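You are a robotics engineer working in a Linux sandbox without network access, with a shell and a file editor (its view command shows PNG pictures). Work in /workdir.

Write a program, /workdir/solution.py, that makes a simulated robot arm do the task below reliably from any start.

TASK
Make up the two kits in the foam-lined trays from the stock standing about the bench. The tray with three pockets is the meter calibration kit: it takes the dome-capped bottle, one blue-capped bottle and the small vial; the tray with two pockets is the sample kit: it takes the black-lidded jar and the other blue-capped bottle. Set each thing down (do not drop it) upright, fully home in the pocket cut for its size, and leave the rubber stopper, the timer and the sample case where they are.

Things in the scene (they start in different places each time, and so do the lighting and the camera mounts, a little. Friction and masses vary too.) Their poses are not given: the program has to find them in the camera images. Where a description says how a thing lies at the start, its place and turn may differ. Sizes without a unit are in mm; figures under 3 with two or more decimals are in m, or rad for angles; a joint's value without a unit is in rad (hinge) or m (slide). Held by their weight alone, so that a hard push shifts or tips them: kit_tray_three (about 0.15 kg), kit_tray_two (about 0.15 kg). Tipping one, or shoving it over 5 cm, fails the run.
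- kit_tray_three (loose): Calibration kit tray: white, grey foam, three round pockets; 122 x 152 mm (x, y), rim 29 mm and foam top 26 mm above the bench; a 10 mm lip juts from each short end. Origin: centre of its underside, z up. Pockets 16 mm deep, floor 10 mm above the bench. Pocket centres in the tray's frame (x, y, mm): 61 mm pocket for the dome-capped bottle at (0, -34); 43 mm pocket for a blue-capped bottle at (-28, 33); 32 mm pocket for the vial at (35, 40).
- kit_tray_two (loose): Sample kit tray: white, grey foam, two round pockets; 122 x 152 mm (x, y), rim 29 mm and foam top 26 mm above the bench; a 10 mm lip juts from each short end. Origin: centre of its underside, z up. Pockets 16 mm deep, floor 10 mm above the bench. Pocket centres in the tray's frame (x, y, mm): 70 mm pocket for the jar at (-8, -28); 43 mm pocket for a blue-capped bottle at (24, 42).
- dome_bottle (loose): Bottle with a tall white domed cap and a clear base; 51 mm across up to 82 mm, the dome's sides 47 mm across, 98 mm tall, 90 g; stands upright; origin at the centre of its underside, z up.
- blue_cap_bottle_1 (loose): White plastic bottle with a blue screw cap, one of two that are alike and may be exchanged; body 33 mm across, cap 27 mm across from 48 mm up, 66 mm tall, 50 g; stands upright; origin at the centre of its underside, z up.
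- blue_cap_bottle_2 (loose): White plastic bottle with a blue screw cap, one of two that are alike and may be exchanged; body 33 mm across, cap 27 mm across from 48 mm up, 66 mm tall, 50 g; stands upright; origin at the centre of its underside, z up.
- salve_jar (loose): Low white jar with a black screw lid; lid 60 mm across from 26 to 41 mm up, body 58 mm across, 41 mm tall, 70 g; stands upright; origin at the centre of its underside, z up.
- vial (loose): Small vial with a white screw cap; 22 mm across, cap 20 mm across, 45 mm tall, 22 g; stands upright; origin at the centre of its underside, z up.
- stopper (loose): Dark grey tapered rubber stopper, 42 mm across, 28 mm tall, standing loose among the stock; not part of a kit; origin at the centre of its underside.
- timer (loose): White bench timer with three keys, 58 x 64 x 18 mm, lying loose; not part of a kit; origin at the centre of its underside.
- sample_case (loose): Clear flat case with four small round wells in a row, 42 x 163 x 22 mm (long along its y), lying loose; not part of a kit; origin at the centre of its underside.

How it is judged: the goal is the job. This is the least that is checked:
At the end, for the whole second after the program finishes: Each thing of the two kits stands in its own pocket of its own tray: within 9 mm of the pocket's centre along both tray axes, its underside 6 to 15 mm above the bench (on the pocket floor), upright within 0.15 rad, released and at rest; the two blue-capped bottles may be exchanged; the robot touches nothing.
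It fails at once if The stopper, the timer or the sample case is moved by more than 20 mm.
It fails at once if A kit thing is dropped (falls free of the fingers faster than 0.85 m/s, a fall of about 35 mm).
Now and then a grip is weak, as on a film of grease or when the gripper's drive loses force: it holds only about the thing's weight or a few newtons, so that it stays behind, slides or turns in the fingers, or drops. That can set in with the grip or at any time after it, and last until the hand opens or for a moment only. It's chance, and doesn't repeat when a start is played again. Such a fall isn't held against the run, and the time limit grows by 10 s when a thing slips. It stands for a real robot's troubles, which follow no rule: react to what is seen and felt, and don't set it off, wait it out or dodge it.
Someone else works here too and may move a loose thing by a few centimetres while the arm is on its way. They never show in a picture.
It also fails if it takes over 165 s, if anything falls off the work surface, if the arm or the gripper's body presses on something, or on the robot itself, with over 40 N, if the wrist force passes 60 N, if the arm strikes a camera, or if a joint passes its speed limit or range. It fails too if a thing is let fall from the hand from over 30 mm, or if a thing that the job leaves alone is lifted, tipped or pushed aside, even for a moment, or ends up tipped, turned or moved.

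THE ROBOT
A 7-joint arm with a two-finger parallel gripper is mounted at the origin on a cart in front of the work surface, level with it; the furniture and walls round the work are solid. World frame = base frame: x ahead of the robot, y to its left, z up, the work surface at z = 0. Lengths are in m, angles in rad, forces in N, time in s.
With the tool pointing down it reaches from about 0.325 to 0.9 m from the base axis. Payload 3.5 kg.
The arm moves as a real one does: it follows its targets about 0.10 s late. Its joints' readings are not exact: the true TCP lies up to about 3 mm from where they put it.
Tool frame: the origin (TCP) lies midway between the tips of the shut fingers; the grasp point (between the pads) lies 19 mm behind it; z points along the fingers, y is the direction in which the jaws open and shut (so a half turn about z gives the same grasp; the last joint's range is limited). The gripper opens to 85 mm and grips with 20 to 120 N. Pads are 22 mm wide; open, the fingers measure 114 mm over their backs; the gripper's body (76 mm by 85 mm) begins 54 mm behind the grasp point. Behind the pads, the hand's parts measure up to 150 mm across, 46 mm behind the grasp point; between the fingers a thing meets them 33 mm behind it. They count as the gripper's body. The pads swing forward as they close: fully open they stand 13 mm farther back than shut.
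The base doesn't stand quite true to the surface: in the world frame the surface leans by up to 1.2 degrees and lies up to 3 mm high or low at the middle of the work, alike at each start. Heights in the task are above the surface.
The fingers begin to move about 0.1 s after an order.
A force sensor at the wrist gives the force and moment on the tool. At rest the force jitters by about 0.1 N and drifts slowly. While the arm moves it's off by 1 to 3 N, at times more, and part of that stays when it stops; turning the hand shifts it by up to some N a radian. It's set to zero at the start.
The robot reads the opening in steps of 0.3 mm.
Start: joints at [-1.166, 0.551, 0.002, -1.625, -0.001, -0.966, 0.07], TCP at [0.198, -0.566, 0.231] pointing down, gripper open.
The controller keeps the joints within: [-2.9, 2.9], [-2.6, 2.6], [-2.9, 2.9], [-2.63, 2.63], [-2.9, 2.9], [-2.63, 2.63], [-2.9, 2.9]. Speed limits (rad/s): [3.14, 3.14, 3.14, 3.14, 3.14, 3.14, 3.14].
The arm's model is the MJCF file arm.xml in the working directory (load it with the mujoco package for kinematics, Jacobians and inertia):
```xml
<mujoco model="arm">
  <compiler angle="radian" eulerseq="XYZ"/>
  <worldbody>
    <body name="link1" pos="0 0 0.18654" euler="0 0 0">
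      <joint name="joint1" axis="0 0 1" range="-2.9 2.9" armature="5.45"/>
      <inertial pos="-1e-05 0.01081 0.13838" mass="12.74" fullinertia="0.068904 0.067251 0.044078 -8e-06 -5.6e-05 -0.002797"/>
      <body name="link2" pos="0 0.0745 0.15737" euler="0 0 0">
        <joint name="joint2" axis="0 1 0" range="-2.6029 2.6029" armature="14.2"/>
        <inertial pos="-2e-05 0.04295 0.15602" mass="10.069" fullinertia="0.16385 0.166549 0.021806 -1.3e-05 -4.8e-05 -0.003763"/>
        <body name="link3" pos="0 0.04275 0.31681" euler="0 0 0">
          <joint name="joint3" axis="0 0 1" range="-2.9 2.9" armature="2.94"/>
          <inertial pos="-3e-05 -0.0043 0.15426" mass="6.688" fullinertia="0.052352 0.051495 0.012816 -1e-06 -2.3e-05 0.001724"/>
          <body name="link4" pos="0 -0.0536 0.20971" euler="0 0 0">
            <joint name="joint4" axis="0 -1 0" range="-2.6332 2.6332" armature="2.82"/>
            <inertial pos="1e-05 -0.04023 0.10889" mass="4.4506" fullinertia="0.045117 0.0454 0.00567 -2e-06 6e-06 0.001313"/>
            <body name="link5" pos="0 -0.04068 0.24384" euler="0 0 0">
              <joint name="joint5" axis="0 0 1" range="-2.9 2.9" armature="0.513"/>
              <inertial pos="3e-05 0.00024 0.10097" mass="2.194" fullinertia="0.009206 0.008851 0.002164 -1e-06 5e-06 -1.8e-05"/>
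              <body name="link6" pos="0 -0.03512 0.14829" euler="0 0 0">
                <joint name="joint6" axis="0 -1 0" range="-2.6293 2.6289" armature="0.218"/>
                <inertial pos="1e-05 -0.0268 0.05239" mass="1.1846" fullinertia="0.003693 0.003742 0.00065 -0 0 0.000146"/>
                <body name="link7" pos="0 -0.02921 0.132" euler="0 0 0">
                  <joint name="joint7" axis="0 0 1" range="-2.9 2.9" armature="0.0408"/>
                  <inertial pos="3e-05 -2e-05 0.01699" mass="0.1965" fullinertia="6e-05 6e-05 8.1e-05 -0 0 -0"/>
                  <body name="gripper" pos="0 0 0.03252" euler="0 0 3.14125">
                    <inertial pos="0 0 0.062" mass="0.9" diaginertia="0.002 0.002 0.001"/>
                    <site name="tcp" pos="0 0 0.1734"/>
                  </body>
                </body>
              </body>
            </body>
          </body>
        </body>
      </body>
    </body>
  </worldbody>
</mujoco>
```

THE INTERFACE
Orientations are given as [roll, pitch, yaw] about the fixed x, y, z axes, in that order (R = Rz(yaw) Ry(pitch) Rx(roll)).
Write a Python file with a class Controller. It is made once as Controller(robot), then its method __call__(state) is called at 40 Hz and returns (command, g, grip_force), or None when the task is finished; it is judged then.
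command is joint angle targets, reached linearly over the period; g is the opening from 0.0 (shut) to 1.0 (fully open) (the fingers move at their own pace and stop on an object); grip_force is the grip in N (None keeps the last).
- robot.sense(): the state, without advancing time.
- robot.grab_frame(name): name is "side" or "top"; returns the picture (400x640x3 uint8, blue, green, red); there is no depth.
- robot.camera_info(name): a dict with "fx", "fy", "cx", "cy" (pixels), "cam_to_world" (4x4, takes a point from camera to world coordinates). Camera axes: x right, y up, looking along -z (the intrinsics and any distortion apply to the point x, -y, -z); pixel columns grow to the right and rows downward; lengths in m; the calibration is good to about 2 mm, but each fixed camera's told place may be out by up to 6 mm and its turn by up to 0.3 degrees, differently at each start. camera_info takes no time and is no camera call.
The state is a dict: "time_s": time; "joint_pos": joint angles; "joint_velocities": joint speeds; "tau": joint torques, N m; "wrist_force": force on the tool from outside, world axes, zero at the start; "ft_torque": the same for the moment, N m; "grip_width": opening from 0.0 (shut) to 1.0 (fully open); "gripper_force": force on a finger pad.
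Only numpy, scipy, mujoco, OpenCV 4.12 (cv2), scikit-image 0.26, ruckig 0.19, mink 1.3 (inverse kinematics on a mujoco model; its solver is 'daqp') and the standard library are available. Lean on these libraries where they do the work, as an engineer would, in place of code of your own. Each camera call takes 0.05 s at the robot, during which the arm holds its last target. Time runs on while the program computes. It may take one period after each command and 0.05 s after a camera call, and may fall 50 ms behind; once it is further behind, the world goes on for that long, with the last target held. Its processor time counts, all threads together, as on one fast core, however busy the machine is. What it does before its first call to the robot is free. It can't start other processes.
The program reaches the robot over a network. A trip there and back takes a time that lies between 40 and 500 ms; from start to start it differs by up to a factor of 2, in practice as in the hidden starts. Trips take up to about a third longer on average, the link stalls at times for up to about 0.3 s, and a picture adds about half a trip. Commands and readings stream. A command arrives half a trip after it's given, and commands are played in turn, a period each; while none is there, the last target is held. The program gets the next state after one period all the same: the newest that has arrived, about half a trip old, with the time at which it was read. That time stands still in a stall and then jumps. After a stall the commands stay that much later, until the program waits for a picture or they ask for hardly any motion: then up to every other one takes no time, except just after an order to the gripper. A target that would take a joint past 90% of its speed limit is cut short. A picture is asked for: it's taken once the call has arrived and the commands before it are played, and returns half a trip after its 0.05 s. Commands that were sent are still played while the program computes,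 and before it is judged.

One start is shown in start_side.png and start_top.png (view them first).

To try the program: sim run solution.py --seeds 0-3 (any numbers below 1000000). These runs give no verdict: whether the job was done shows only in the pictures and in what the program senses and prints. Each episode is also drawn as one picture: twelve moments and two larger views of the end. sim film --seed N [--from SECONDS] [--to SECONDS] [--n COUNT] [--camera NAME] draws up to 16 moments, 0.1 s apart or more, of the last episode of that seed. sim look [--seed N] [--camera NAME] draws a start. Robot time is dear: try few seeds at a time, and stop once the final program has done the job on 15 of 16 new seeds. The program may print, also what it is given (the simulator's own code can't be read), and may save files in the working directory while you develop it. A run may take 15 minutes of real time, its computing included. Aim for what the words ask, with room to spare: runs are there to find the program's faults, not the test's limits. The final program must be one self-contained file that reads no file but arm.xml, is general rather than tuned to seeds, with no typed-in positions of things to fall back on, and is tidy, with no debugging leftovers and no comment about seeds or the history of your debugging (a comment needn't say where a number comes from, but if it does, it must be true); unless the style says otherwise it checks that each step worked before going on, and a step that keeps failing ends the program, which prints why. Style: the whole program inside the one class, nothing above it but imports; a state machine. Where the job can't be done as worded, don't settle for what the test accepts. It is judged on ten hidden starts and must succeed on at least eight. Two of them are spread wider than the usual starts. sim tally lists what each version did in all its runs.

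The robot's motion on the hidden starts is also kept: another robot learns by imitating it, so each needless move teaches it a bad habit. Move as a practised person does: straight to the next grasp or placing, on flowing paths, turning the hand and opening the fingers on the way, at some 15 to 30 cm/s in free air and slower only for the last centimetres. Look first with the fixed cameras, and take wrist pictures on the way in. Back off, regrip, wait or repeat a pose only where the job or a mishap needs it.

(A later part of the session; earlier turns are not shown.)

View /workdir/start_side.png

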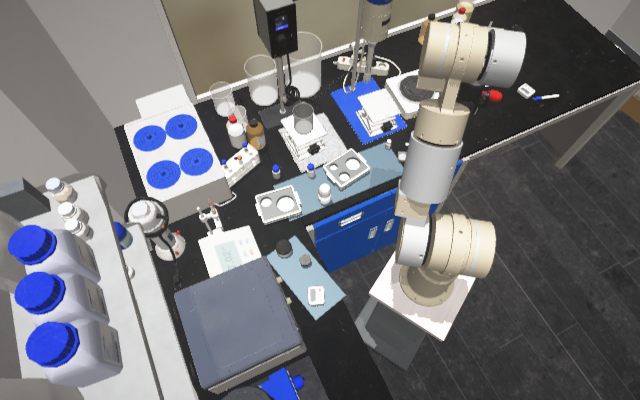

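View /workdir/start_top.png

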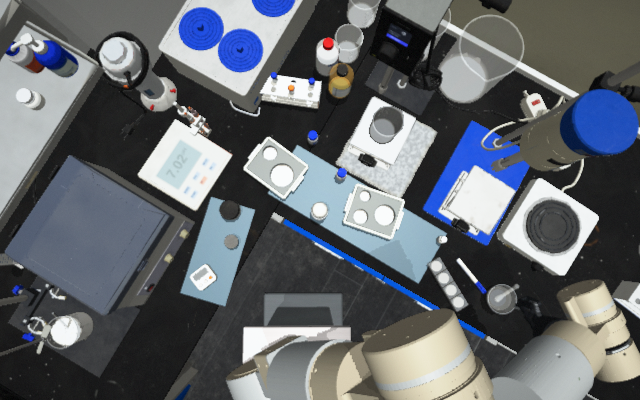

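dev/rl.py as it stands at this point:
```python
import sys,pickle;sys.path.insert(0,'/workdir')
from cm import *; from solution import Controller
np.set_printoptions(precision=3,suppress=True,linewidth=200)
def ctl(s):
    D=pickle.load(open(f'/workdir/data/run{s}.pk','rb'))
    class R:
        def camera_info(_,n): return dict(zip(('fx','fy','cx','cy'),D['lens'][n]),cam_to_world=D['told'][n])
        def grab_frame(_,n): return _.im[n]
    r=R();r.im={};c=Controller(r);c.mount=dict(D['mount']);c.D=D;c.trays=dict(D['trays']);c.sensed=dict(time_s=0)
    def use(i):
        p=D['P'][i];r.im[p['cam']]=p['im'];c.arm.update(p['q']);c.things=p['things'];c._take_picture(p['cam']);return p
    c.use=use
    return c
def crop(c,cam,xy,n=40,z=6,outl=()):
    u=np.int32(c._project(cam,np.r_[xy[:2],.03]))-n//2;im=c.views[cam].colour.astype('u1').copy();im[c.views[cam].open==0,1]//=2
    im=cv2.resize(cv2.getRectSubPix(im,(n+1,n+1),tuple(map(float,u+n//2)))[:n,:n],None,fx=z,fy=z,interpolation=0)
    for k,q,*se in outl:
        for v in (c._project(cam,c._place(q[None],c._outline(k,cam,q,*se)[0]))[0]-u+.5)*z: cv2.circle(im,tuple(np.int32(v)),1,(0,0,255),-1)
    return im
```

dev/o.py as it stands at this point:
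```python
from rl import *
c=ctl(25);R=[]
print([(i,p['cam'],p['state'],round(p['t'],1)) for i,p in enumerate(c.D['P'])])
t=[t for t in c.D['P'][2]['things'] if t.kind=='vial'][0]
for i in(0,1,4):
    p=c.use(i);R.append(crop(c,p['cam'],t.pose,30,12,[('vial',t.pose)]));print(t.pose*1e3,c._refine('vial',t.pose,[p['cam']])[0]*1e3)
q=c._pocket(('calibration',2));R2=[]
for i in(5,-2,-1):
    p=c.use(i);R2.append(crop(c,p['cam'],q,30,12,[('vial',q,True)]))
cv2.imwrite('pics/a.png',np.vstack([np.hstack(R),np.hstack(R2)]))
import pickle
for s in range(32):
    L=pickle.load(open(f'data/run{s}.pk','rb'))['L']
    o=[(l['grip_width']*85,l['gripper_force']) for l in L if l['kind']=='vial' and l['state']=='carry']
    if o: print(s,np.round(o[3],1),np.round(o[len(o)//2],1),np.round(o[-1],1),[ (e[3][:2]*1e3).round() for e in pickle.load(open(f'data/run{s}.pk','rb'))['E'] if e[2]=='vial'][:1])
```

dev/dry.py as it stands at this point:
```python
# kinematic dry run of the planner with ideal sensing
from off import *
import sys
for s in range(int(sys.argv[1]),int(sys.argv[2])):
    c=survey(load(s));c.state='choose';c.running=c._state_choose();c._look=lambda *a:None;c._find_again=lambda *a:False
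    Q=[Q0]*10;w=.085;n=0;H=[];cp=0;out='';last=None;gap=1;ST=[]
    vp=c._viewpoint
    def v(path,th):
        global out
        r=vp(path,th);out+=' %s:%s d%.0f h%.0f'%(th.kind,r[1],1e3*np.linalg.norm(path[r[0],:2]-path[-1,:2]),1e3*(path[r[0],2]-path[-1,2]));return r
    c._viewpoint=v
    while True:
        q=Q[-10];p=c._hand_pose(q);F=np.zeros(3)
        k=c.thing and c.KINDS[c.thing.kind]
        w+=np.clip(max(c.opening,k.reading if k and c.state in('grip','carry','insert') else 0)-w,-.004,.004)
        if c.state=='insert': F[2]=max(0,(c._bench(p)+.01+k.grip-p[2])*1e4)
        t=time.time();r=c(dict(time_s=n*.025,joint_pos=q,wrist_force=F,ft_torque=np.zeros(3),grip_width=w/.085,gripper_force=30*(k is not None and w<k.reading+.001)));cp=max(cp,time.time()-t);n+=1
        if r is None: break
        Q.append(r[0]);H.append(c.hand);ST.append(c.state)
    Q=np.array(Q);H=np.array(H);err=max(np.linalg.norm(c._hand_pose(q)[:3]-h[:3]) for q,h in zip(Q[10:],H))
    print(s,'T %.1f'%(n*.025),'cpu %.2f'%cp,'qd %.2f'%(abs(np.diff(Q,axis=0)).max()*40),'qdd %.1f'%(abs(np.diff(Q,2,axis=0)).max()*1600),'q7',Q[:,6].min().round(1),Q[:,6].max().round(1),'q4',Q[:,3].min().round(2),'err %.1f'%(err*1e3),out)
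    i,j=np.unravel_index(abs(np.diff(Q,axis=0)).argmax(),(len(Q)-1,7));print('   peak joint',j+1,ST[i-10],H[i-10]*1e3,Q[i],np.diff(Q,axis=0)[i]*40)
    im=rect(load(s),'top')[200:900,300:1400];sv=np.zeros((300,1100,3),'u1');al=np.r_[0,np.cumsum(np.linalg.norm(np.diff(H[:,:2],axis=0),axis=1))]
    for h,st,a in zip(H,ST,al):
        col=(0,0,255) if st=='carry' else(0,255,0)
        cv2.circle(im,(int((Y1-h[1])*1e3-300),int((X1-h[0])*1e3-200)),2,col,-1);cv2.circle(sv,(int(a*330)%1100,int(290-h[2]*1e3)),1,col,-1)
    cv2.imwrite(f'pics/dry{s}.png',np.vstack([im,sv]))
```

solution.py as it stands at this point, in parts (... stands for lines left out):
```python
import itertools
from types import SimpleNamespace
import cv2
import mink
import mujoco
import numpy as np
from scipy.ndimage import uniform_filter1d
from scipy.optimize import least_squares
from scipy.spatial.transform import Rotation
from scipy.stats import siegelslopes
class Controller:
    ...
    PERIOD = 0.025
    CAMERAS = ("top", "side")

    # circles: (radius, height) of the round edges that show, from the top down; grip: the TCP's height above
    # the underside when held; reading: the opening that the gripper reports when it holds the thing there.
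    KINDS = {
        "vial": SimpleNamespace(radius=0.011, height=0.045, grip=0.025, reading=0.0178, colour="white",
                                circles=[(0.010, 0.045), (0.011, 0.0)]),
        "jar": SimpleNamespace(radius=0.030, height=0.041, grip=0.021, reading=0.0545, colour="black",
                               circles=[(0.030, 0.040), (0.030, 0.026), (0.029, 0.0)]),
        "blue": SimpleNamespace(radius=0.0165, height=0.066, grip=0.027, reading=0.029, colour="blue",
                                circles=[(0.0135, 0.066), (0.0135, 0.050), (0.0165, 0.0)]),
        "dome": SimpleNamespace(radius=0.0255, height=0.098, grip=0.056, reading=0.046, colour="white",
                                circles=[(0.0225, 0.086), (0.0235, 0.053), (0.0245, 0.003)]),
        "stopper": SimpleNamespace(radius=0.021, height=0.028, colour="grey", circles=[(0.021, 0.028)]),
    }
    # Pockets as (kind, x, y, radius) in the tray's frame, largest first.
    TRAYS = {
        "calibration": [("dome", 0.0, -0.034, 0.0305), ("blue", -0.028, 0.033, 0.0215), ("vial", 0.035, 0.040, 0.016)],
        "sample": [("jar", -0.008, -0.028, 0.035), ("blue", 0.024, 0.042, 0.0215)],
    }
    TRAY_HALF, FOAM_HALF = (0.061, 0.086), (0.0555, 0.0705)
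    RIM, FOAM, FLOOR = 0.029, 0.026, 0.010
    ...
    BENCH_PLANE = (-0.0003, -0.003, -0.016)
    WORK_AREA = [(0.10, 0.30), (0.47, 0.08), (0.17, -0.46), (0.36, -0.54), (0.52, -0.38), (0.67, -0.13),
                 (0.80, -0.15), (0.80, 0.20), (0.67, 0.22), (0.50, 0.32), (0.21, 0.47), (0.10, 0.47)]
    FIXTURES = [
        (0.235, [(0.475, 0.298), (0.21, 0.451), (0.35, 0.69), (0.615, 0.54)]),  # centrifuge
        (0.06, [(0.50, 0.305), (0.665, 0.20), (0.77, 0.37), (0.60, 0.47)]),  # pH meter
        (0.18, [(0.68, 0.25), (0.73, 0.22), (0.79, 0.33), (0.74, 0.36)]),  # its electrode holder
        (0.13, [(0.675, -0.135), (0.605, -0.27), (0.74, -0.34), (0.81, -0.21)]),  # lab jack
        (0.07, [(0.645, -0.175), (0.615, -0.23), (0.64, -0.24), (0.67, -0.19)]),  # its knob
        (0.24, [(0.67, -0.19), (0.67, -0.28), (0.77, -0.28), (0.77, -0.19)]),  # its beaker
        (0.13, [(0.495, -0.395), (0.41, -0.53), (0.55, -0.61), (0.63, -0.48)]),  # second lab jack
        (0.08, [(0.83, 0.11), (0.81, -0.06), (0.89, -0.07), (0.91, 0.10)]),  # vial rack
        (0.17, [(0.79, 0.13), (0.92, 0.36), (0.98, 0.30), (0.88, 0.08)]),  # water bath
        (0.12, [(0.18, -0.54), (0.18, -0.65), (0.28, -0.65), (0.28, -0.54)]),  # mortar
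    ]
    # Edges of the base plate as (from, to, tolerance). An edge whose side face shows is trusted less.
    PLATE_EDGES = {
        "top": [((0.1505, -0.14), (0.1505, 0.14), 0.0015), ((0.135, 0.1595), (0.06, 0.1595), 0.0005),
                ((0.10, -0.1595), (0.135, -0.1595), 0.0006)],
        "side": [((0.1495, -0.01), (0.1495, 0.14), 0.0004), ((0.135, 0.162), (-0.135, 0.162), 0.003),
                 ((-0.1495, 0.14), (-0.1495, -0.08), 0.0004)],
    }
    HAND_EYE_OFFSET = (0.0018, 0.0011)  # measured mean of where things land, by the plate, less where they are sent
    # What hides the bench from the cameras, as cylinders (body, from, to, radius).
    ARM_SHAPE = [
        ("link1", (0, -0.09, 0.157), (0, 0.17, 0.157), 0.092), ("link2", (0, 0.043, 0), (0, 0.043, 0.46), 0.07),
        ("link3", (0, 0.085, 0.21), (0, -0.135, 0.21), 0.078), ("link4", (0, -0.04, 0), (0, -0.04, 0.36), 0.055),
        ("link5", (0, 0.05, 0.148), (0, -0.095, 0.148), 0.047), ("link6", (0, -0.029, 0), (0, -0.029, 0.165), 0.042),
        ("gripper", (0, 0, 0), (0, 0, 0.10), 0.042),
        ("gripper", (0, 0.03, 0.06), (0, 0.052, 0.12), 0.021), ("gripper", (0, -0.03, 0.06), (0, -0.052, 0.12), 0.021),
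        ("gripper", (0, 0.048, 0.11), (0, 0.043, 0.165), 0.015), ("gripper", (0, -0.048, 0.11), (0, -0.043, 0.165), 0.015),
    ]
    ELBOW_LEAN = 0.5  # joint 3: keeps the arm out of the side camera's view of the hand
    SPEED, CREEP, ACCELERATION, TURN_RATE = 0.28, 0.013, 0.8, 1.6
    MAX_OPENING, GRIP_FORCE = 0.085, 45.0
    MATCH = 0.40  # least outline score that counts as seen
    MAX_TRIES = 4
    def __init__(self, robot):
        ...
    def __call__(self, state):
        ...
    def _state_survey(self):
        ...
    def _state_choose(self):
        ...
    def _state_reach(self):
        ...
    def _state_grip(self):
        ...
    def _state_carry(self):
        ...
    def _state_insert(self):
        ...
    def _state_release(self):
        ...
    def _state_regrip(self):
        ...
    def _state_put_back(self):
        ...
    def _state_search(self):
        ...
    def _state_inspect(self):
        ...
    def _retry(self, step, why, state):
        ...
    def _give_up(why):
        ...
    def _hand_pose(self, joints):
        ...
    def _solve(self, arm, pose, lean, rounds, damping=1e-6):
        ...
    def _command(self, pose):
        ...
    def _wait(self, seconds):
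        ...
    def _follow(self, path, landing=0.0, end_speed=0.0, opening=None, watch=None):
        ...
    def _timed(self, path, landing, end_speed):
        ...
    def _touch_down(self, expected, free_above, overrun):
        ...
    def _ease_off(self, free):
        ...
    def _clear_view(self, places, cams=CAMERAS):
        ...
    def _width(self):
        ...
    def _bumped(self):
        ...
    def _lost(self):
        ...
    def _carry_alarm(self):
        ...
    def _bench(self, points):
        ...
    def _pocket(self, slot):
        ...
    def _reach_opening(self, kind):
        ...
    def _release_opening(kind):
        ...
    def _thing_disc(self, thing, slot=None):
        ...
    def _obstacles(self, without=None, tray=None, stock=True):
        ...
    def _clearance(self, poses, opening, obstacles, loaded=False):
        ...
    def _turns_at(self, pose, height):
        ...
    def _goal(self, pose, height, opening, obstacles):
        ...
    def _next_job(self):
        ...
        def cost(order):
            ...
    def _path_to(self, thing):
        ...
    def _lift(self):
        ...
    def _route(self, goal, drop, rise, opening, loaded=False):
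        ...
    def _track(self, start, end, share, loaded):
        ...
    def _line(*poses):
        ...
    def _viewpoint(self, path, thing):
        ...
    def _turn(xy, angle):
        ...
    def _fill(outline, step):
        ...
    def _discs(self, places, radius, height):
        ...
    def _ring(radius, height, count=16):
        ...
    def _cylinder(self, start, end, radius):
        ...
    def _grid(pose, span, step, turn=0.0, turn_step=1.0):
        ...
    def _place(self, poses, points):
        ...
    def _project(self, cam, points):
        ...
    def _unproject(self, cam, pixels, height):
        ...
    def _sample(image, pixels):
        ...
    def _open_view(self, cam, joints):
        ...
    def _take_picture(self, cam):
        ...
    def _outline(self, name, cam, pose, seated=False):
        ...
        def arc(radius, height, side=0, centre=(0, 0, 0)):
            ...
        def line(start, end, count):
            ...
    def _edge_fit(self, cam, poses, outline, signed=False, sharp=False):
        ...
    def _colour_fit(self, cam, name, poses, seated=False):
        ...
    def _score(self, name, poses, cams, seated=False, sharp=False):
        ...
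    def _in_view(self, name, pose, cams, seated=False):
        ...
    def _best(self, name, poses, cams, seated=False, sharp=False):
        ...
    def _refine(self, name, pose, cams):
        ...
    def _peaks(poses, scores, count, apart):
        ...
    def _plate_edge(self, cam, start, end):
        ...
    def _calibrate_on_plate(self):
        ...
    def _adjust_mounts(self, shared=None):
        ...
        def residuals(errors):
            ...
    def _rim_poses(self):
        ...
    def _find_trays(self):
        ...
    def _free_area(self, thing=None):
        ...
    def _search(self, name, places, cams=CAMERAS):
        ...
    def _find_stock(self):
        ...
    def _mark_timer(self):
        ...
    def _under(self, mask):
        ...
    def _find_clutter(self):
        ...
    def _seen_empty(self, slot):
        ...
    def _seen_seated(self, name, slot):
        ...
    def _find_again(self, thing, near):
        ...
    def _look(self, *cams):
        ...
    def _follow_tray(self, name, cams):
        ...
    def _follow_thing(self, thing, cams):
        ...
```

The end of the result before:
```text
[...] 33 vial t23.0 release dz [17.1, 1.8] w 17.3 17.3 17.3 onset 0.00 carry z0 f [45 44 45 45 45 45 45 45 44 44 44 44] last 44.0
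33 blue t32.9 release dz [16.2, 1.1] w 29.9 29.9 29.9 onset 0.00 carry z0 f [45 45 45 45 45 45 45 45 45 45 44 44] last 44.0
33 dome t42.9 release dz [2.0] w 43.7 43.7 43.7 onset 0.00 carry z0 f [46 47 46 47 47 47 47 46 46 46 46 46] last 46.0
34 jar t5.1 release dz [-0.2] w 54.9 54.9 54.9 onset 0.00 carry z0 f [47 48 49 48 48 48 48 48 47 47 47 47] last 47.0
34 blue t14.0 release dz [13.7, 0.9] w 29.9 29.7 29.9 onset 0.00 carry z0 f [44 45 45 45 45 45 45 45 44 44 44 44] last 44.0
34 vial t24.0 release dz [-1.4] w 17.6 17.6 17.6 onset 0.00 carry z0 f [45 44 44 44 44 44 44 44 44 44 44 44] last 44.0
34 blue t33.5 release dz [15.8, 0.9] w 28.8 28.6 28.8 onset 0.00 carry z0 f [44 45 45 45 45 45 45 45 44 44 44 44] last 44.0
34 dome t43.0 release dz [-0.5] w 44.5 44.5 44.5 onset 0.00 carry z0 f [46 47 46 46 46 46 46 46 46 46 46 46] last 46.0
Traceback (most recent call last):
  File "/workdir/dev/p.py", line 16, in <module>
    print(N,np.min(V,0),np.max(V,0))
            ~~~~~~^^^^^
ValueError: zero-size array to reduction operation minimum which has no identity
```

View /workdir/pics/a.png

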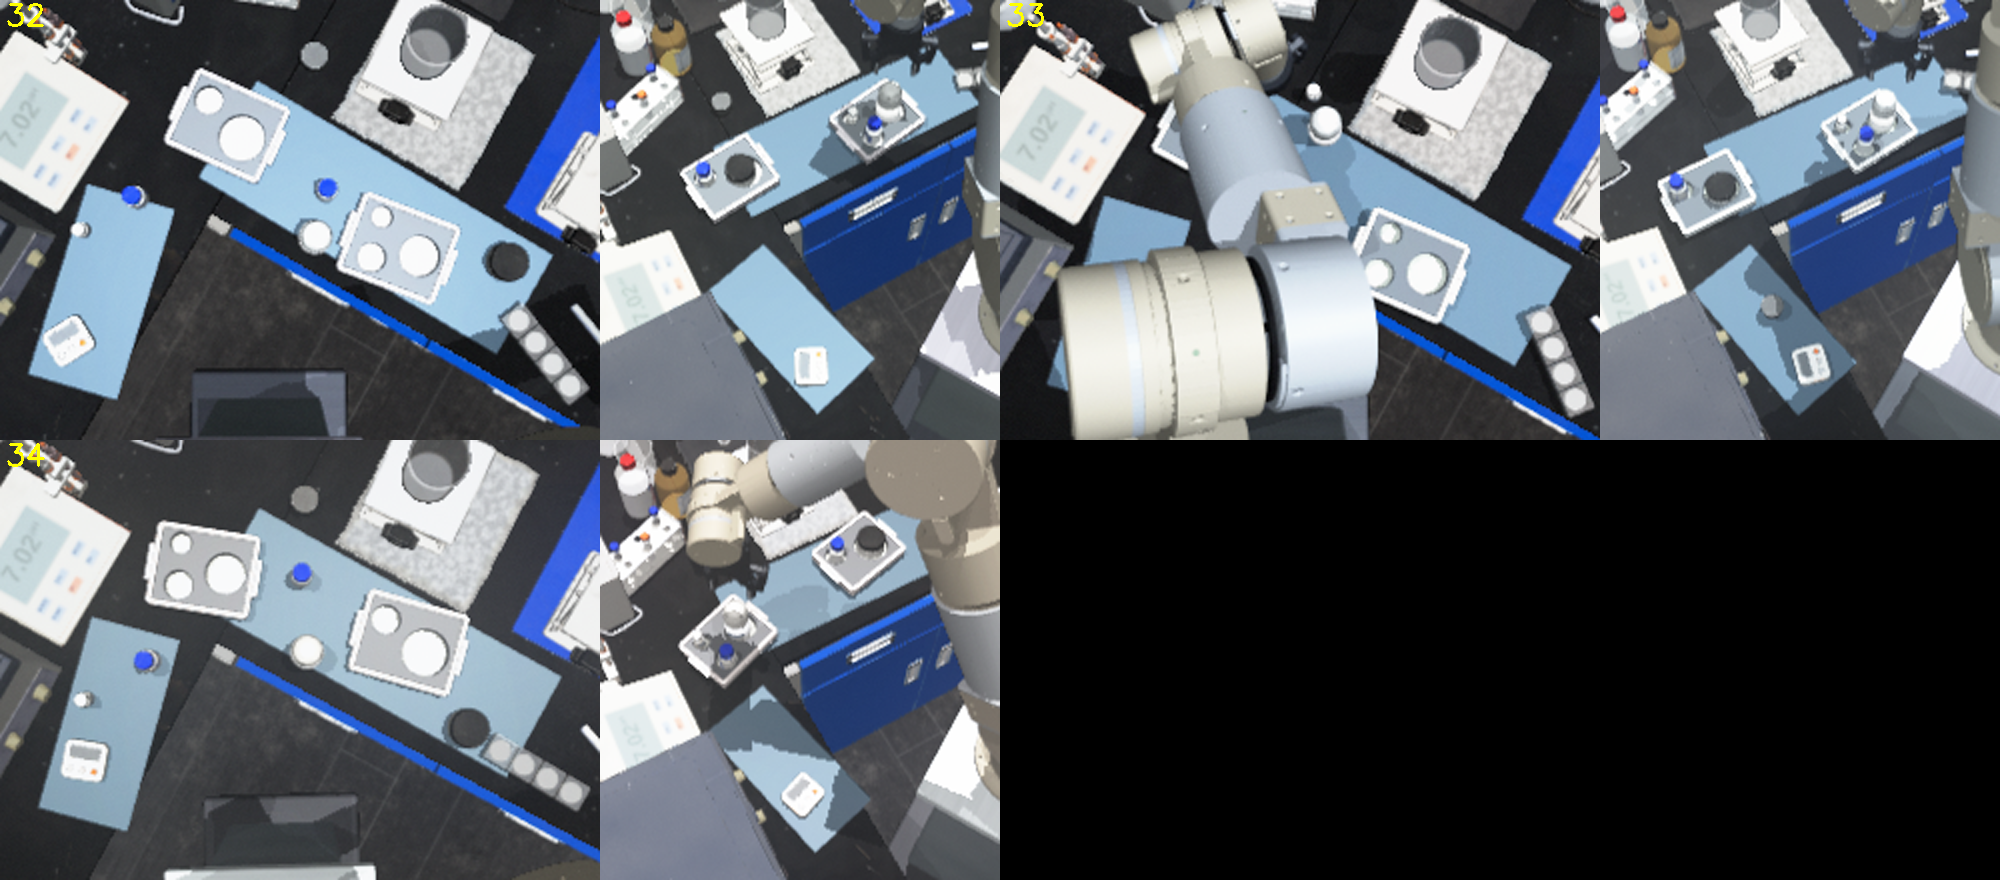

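```bash
cd /workdir && python - <<'E'
s=open('solution.py').read()
def rep(a,b):
    global s
    assert s.count(a)==1,a
    s=s.replace(a,b)
rep("reading=0.046,","reading=0.0445,");rep("reading=0.029,","reading=0.0295,");rep("reading=0.0545,","reading=0.055,")
rep("""    HAND_EYE_OFFSET = (0.0018, 0.0011)  # measured mean of where things land, by the plate, less where they are sent
""","""    # How far, on average, things are seen to land from where they are sent if the cameras go by the plate alone.
    HAND_EYE_OFFSET = (0.0018, 0.0011)
""")
open('solution.py','w').write(s)
E
awk 'length>120{print FILENAME":"FNR": "length": "$0}' solution.py; python -m pyflakes solution.py 2>&1 | head -3
for n in $(grep -oP 'def \K_\w+|^    \K[A-Z_]+(?=[ ,])' solution.py | sort -u); do c=$(grep -c "$n" solution.py); [ $c -lt 2 ] && echo unused $n; done
cat > dev/o.py <<'E'
from rl import *
im=rect(load(0),'top');P=lambda p:(int((Y1-p[1])*1e3),int((X1-p[0])*1e3))
cv2.polylines(im,[np.int32([P(p) for p in Controller.WORK_AREA])],True,(0,255,0),2)
for s in range(35):
    D=pickle.load(open(f'data/run{s}.pk','rb'));p=D['P'][2]
    for t in p['things']: cv2.circle(im,P(t.pose),4,dict(blue=(255,100,0),vial=(0,255,255),jar=(0,0,255),dome=(255,0,255))[t.kind],-1)
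    for q in p['trays'].values(): cv2.circle(im,P(q),6,(0,160,0),2)
cv2.imwrite('pics/a.png',im[100:1000,200:1500])
E
python dev/o.py
```

View /workdir/pics/a.png

```text
solution.py:80: 123:         ("gripper", (0, 0.048, 0.11), (0, 0.043, 0.165), 0.015), ("gripper", (0, -0.048, 0.11), (0, -0.043, 0.165), 0.015),
solution.py:99: 124:         self.fixtures = np.vstack([self._discs(np.linspace(a, b, int(np.hypot(*np.subtract(a, b)) / 0.01) + 2), 0.0, height)
solution.py:100: 122:                                    for height, outline in self.FIXTURES for a, b in zip(outline, np.roll(outline, 1, 0))])
solution.py:279: 121:             yield from self._clear_view(np.vstack([self._grid(thing.pose, 0.02, 0.02) for thing in unchecked]), ["side"])
solution.py:335: 125:             if opening and (np.linalg.norm(pose[:2] - start[:2]) > 0.02 or pose[2] > start[2] + 0.04 or n > len(poses) - 12):
solution.py:364: 124:             limit = np.minimum(limit, np.interp(along[-1] - along, [0, landing, 3 * landing], [0.03, 0.1, self.SPEED]) ** 2)
solution.py:384: 123:             touch, press = (np.interp(self.tcp[2] - expected, [0.001, 0.005], forces) for forces in ([2.2, 3.5], [14, 42]))
solution.py:413: 131:             if abs(bearing + swing + 0.15) > 1.1 or (swing and self._clearance(goal[None], self.opening, self.fixtures)[0] < 0.03):
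solution.py:500: 126:         yaws = np.arctan2(pose[1], pose[0]) + np.linspace(np.interp(np.hypot(*pose[:2]), [0.35, 0.55], [-0.7, -1.5]), 2.6, 41)
solution.py:516: 122:         slots = [(tray, i) for tray, pockets in self.TRAYS.items() for i in range(len(pockets)) if (tray, i) not in taken]
solution.py:558: 126:         return max(rise, 0.008) if self.hand[2] - kind.grip - self.slack < self._bench(self.hand) + self.RIM + 0.008 else rise
solution.py:561: 121:         """The lowest arch to `goal` that clears the obstacles; it starts with `rise` and ends with `drop`, both upright.
solution.py:684: 123:         rays = np.c_[(pixels[:, 0] - cx) / fx, (cy - pixels[:, 1]) / fy, -np.ones(len(pixels))] @ self.mount[cam][:3, :3].T
solution.py:712: 123:                                           slope=cv2.merge([dx[..., 2], dy[..., 2]]), open=self._open_view(cam, self.arm.q))
solution.py:846: 126:         xy = start + np.outer(ends, end - start) + np.outer(np.polyval(np.polyfit(along[good], edge[good], 1), ends), outward)
solution.py:914: 125:             free &= (abs(self._turn(self.area[:, :2] - pose[:2], -pose[2])) > np.add(self.TRAY_HALF, (0.005, -0.005))).any(1)
solution.py:931: 125:         rough = [self._best(name, self._grid(peak, 0.004, 0.002), cams) for peak in self._peaks(places, roundness, 8, 0.012)]
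solution.py:964: 121:         """Mark what is pale, wider than the vial and no part of a kit (the timer, the sample case) as a low obstacle."""
solution.py:967: 123:         known = [self._place(pose[None], np.array(list(itertools.product(*zip(np.negative(self.TRAY_HALF), self.TRAY_HALF),
solution.py:968: 125:                                                                          (0.0, self.RIM))))) for pose in self.trays.values()]
solution.py:971: 124:             known.append(self._place(thing.pose[None], self._cylinder((0, 0, 0), (0, 0, kind.height), kind.radius + 0.004)))
solution.py:985: 121:         fit, seen = self._edge_fit("side", self._grid(pocket, 0.0015, 0.0015), (points[far], tangents[far]), signed=True)
unused __call__
unused __init__
unused _state_carry
unused _state_choose
unused _state_grip
unused _state_insert
unused _state_inspect
unused _state_put_back
unused _state_reach
unused _state_regrip
unused _state_release
unused _state_search
```

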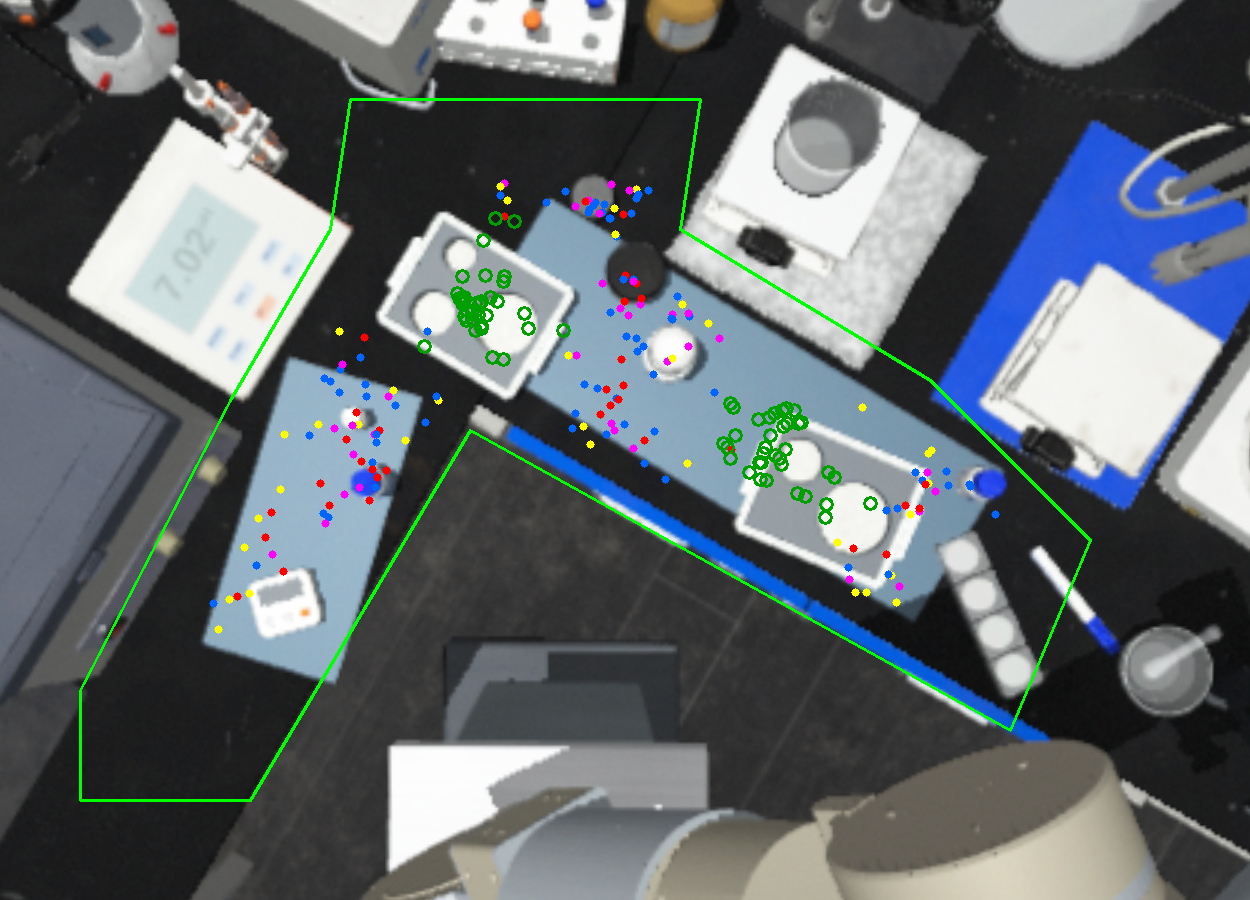

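```bash
cd /workdir && export OMP_NUM_THREADS=1; python dev/dry.py 0 3 | sed 's/cpu [0-9.]*//' > /tmp/before; python - <<'E'
s=open('solution.py').read()
def rep(a,b):
    global s
    assert s.count(a)==1,a
    s=s.replace(a,b)
rep("""0.165), 0.015), ("gripper", (0, -0.048""","""0.165), 0.015),
        ("gripper", (0, -0.048""")
rep("""        self.fixtures = np.vstack([self._discs(np.linspace(a, b, int(np.hypot(*np.subtract(a, b)) / 0.01) + 2), 0.0, height)
                                   for height, outline in self.FIXTURES for a, b in zip(outline, np.roll(outline, 1, 0))])
""","""        self.fixtures = np.vstack([
            self._discs(np.linspace(a, b, int(np.linalg.norm(a - b) / 0.01) + 2), 0.0, height)
            for height, outline in self.FIXTURES for a, b in zip(np.array(outline), np.roll(outline, 1, 0))])
""")
rep("""            yield from self._clear_view(np.vstack([self._grid(thing.pose, 0.02, 0.02) for thing in unchecked]), ["side"])
""","""            places = np.vstack([self._grid(thing.pose, 0.02, 0.02) for thing in unchecked])
            yield from self._clear_view(places, ["side"])
""")
rep("""            if opening and (np.linalg.norm(pose[:2] - start[:2]) > 0.02 or pose[2] > start[2] + 0.04 or n > len(poses) - 12):
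""","""            under_way = np.linalg.norm(pose[:2] - start[:2]) > 0.02 or pose[2] > start[2] + 0.04
            if opening and (under_way or n > len(poses) - 12):
""")
rep("""            limit = np.minimum(limit, np.interp(along[-1] - along, [0, landing, 3 * landing], [0.03, 0.1, self.SPEED]) ** 2)
""","""            approach = np.interp(along[-1] - along, [0, landing, 3 * landing], [0.03, 0.1, self.SPEED])
            limit = np.minimum(limit, approach ** 2)
""")
rep("""            touch, press = (np.interp(self.tcp[2] - expected, [0.001, 0.005], forces) for forces in ([2.2, 3.5], [14, 42]))
""","""            touch = np.interp(self.tcp[2] - expected, [0.001, 0.005], [2.2, 3.5])
            press = np.interp(self.tcp[2] - expected, [0.001, 0.005], [14, 42])
""")
rep("""            if abs(bearing + swing + 0.15) > 1.1 or (swing and self._clearance(goal[None], self.opening, self.fixtures)[0] < 0.03):
""","""            cramped = self._clearance(goal[None], self.opening, self.fixtures)[0] < 0.03
            if swing and (cramped or abs(bearing + swing + 0.15) > 1.1):
""")
rep("""        yaws = np.arctan2(pose[1], pose[0]) + np.linspace(np.interp(np.hypot(*pose[:2]), [0.35, 0.55], [-0.7, -1.5]), 2.6, 41)
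""","""        least = np.interp(np.hypot(*pose[:2]), [0.35, 0.55], [-0.7, -1.5])
        yaws = np.arctan2(pose[1], pose[0]) + np.linspace(least, 2.6, 41)
""")
rep("""        slots = [(tray, i) for tray, pockets in self.TRAYS.items() for i in range(len(pockets)) if (tray, i) not in taken]
""","""        slots = [(tray, i) for tray in self.TRAYS for i in range(len(self.TRAYS[tray])) if (tray, i) not in taken]
""")
rep("""        return max(rise, 0.008) if self.hand[2] - kind.grip - self.slack < self._bench(self.hand) + self.RIM + 0.008 else rise
""","""        hangs_low = self.hand[2] - kind.grip - self.slack < self._bench(self.hand) + self.RIM + 0.008
        return max(rise, 0.008) if hangs_low else rise
""")
rep("""The lowest arch to `goal` that clears the obstacles; it starts with `rise` and ends with `drop`, both upright.""","""The lowest arch to `goal` that clears the obstacles, with an upright `rise` before and `drop` after it.""")
rep("""        rays = np.c_[(pixels[:, 0] - cx) / fx, (cy - pixels[:, 1]) / fy, -np.ones(len(pixels))] @ self.mount[cam][:3, :3].T
        eye = self.mount[cam][:3, 3]
""","""        axes, eye = self.mount[cam][:3, :3], self.mount[cam][:3, 3]
        rays = np.c_[(pixels[:, 0] - cx) / fx, (cy - pixels[:, 1]) / fy, -np.ones(len(pixels))] @ axes.T
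""")
rep("""slope=cv2.merge([dx[..., 2], dy[..., 2]]), open""","""slope=cv2.merge([dx[..., 2], dy[..., 2]]),
                                          open""")
rep("""        xy = start + np.outer(ends, end - start) + np.outer(np.polyval(np.polyfit(along[good], edge[good], 1), ends), outward)
""","""        offsets = np.polyval(np.polyfit(along[good], edge[good], 1), ends)
        xy = start + np.outer(ends, end - start) + np.outer(offsets, outward)
""")
rep("""            free &= (abs(self._turn(self.area[:, :2] - pose[:2], -pose[2])) > np.add(self.TRAY_HALF, (0.005, -0.005))).any(1)
""","""            in_tray_frame = self._turn(self.area[:, :2] - pose[:2], -pose[2])
            free &= (abs(in_tray_frame) > np.add(self.TRAY_HALF, (0.005, -0.005))).any(1)
""")
rep("""        rough = [self._best(name, self._grid(peak, 0.004, 0.002), cams) for peak in self._peaks(places, roundness, 8, 0.012)]
""","""        peaks = self._peaks(places, roundness, 8, 0.012)
        rough = [self._best(name, self._grid(peak, 0.004, 0.002), cams) for peak in peaks]
""")
rep("""Mark what is pale, wider than the vial and no part of a kit (the timer, the sample case) as a low obstacle.""","""Mark what is pale, wider than the vial and no part of a kit (timer, sample case) as a low obstacle.""")
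rep("""        known = [self._place(pose[None], np.array(list(itertools.product(*zip(np.negative(self.TRAY_HALF), self.TRAY_HALF),
                                                                         (0.0, self.RIM))))) for pose in self.trays.values()]
""","""        x, y = self.TRAY_HALF
        corners = np.array(list(itertools.product((-x, x), (-y, y), (0.0, self.RIM))))
        known = [self._place(pose[None], corners) for pose in self.trays.values()]
""")
rep("""            known.append(self._place(thing.pose[None], self._cylinder((0, 0, 0), (0, 0, kind.height), kind.radius + 0.004)))
""","""            hull = self._cylinder((0, 0, 0), (0, 0, kind.height), kind.radius + 0.004)
            known.append(self._place(thing.pose[None], hull))
""")
rep("""        fit, seen = self._edge_fit("side", self._grid(pocket, 0.0015, 0.0015), (points[far], tangents[far]), signed=True)
""","""        edge = points[far], tangents[far]
        fit, seen = self._edge_fit("side", self._grid(pocket, 0.0015, 0.0015), edge, signed=True)
""")
open('solution.py','w').write(s)
E
awk 'length>120{print FNR}' solution.py; sed -i 's/gripper_force=30\*/gripper_force=45*/; s/c._look=lambda \*a:None;/c._look=lambda *a:None;c._seen_empty=lambda *a:False;/' dev/dry.py; python dev/dry.py 0 3; sed -n 134,292p solution.py
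```

```text
Finished; felt to go home but not seen there: blue, blue, jar, dome, vial.
0 T 37.1 cpu 0.04 qd 1.42 qdd 20.9 q7 0.1 2.1 q4 -2.42 err 0.0  blue:side d0 h65 blue:side d25 h73 vial:side d10 h63 dome:side d29 h72 jar:side d3 h64
   peak joint 7 carry [ 552.5  -32.8  137.8 -622.5] [-0.3  0.5  0.5 -2.  -0.4 -0.7  1. ] [ 0.7  0.1 -0.2  0.2  0.1 -0.   1.4]
Finished; felt to go home but not seen there: blue, blue, jar, dome, vial.
1 T 38.0 cpu 0.05 qd 1.55 qdd 20.9 q7 -2.1 0.6 q4 -2.36 err 0.0  vial:side d36 h115 jar:side d19 h57 blue:side d26 h70 blue:side d8 h65 dome:side d8 h67
   peak joint 7 reach [ 674.3   26.2   99.8 1569.2] [-0.3  0.7  0.6 -1.7 -0.5 -0.8 -1. ] [-0.4  0.1  0.1  0.1 -0.1 -0.1 -1.5]
Finished; felt to go home but not seen there: blue, blue, jar, dome, vial.
2 T 36.1 cpu 0.04 qd 1.16 qdd 21.0 q7 0.1 2.0 q4 -2.42 err 0.0  blue:side d1 h65 blue:side d4 h65 vial:side d9 h64 dome:side d7 h67 jar:side d26 h96
   peak joint 7 reach [  273.9  -415.    209.2 -1421.6] [-1.   0.4  0.1 -2.  -0.1 -0.8  0.6] [ 0.2 -0.2  0.4 -0.5 -0.2  0.3  1.2]
        return None

    # ------------------------------------------------------------------ states

    def _state_survey(self):
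        """Calibrate the cameras and find the trays and the stock."""
        for cam in self.CAMERAS:
            self._take_picture(cam)
        self._calibrate_on_plate()
        missing = self._find_trays() or self._find_stock()
        if missing:
            yield
            return self._retry("survey", f"the {missing} cannot be found", "survey")
        return "choose"

    def _state_choose(self):
        """Pick the next thing and its pocket."""
        yield from ()
        if all(thing.slot for thing in self.things):
            return "inspect"
        self.thing, self.slot = self._next_job()
        return "reach"

    def _state_reach(self):
        """Bring the open fingers round the thing, with one look on the way in, in case something has been moved."""
        thing, kind = self.thing, self.KINDS[self.thing.kind]
        path = self._path_to(thing)
        opening, alarm = self._reach_opening(kind), None
        if not self.just_looked or np.linalg.norm(path[-1, :2] - path[0, :2]) > 0.05:
            stop, cam = self._viewpoint(path, thing)
            alarm = yield from self._follow(path[:stop + 1], opening=opening, watch=self._bumped)
            if not alarm:
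                path = self._path_to(thing) if self._look(cam) else path[stop:]
                if thing.missing:
                    return self._retry(thing, f"the {thing.kind} is not where it was", "search")
        alarm = alarm or (yield from self._follow(path, 0.025, opening=opening, watch=self._bumped))
        if alarm:
            return self._retry(thing, f"the hand meets something on its way to the {thing.kind}", "search")
        return "grip"

    def _state_grip(self):
        """Close the fingers and check by their opening that they hold the thing squarely."""
        thing, kind = self.thing, self.KINDS[self.thing.kind]
        self.opening = 0.0
        for _ in range(70):
            yield
            if self._width() < 0.004 or self.sensed["gripper_force"] > 0.9 * self.GRIP_FORCE:
                break
        yield
        self.held_width, self.slack = self._width(), 0.0
        if self.held_width < 0.004:
            thing.empty_grips.append(thing.pose)
        if abs(self.held_width - kind.reading) > 0.003:
            return self._retry(thing, f"the {thing.kind} is not gripped squarely", "search")
        return "carry"

    def _state_carry(self):
        """Take the thing to just above its pocket. Once it has slipped, allow for its hanging lower."""
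        thing, kind = self.thing, self.KINDS[self.thing.kind]
        others = self._obstacles(without=thing, tray=self.slot[0])
        goal = self._goal(self._pocket(self.slot), self.FLOOR + kind.grip, self._release_opening(kind), others)
        goal[2] += self.FOAM - self.FLOOR + self.slack + 0.005
        path = self._route(goal, 0.012, self._lift(), 2 * kind.radius, loaded=True)
        alarm = yield from self._follow(path, 0.02, self.CREEP, watch=self._carry_alarm)
        if alarm == "lost":
            return self._retry(thing, f"the {thing.kind} slips from the fingers", "search")
        if alarm == "bump":
            return self._retry(thing, f"the {thing.kind} meets something", "put_back")
        if alarm == "weak":
            if np.linalg.norm(self.hand[:2] - thing.pose[:2]) < 0.01:
                return self._retry(thing, f"the grip on the {thing.kind} is weak", "regrip")
            self.slack = kind.height - kind.grip - 0.008
            if np.linalg.norm(self.hand[:2] - goal[:2]) > 0.001:
                return "carry"
        return "insert"

    def _state_insert(self):
        """Lower the thing until it is felt to stand; if it stands on the pocket's edge, step off the edge."""
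        thing, kind = self.thing, self.KINDS[self.thing.kind]
        home = self._bench(self.hand) + self.FLOOR + kind.grip
        free_above = self.hand[2] - 0.003
        for attempt in range(self.MAX_TRIES):
            offset = yield from self._touch_down(home, free_above, 0.006)
            if self._lost():
                return self._retry(thing, f"the {thing.kind} slips from the fingers", "search")
            if self.hand[2] < home + 0.010:
                return "release"
            if self.slack:
                break
            above = self.hand + (0, 0, 0.003, 0)
            step = -0.004 * offset / max(np.linalg.norm(offset), 1e-6)
            yield from self._follow(self._line(self.hand, above, above + np.r_[step, 0, 0]))
            free_above, pocket = self.hand[2] - 0.001, self._pocket(self.slot)
            if attempt == 0 and self._look("side") and np.linalg.norm(self._pocket(self.slot) - pocket) > 0.005:
                return self._retry(thing, f"the {self.slot[0]} tray has been moved", "carry")
        return self._retry(thing, f"the {thing.kind} does not go home", "put_back")

    def _state_release(self):
        """Let go of the thing in its pocket."""
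        thing = self.thing
        self.opening = self._release_opening(self.KINDS[thing.kind])
        yield from self._wait(0.2)
        thing.pose, thing.slot, thing.checked = self._pocket(self.slot), self.slot, False
        return "choose"

    def _state_regrip(self):
        """The grip went weak as the thing was lifted: set it down again and take a fresh hold."""
        kind = self.KINDS[self.thing.kind]
        height = self._bench(self.thing.pose) + kind.grip
        yield from self._wait(0.3)
        yield from self._touch_down(height, self.hand[2], 0.0)
        if self._lost():
            return "search"
        self.opening = self._reach_opening(kind)
        yield from self._wait(0.3)
        yield from self._follow(self._line(self.hand, np.r_[self.thing.pose[:2], height, self.hand[3]]))
        return "grip"

    def _state_put_back(self):
        """Stand the thing where it came from, so that it can be found and gripped afresh."""
        thing, kind = self.thing, self.KINDS[self.thing.kind]
        goal = self._goal(thing.pose, kind.grip, self._reach_opening(kind), self._obstacles(without=thing))
        self.slack = kind.height - kind.grip - 0.008
        path = self._route(goal + (0, 0, self.slack + 0.003, 0), 0.012, 0.025, 2 * kind.radius, loaded=True)
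        if not (yield from self._follow(path, 0.02, self.CREEP, watch=self._lost)):
            yield from self._touch_down(goal[2], self.hand[2], 0.006)
        return "search"

    def _state_search(self):
        """After a mishap: let go, clear the view and find the thing again."""
        thing, kind = self.thing, self.KINDS[self.thing.kind]
        self.opening = self._reach_opening(kind)
        if not self._lost():
            yield from self._wait(0.3)
        where = np.r_[self.tcp[:2], 0.0]
        for places, cams in ((self._grid(where, 0.03, 0.015), self.CAMERAS), (self._grid(where, 0.1, 0.04), ["top"]),
                             (self.area[::150], ["top"])):
            yield from self._clear_view(places, cams)
            self._look(*self.CAMERAS)
            if self._find_again(thing, where):
                return "choose"
        return self._give_up(f"the {thing.kind} is nowhere to be seen standing upright")

    def _state_inspect(self):
        """Draw the hand clear and check in the pictures what has not yet been seen in its pocket."""
        unchecked = [thing for thing in self.things if not thing.checked]
        if unchecked:
            places = np.vstack([self._grid(thing.pose, 0.02, 0.02) for thing in unchecked])
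            yield from self._clear_view(places, ["side"])
            self._look("side")
        for thing in unchecked:
            if not thing.checked and self._seen_empty(thing.slot):
                self._look("top")
                if self._find_again(thing, thing.pose) and not thing.slot:
                    return self._retry(thing, f"the {thing.kind} is not in its pocket", "choose")
        doubtful = ", ".join(thing.kind for thing in self.things if not thing.checked)
        print(f"Finished; felt to go home but not seen there: {doubtful}." if doubtful else "Both kits are made up.")
        return "done"
```

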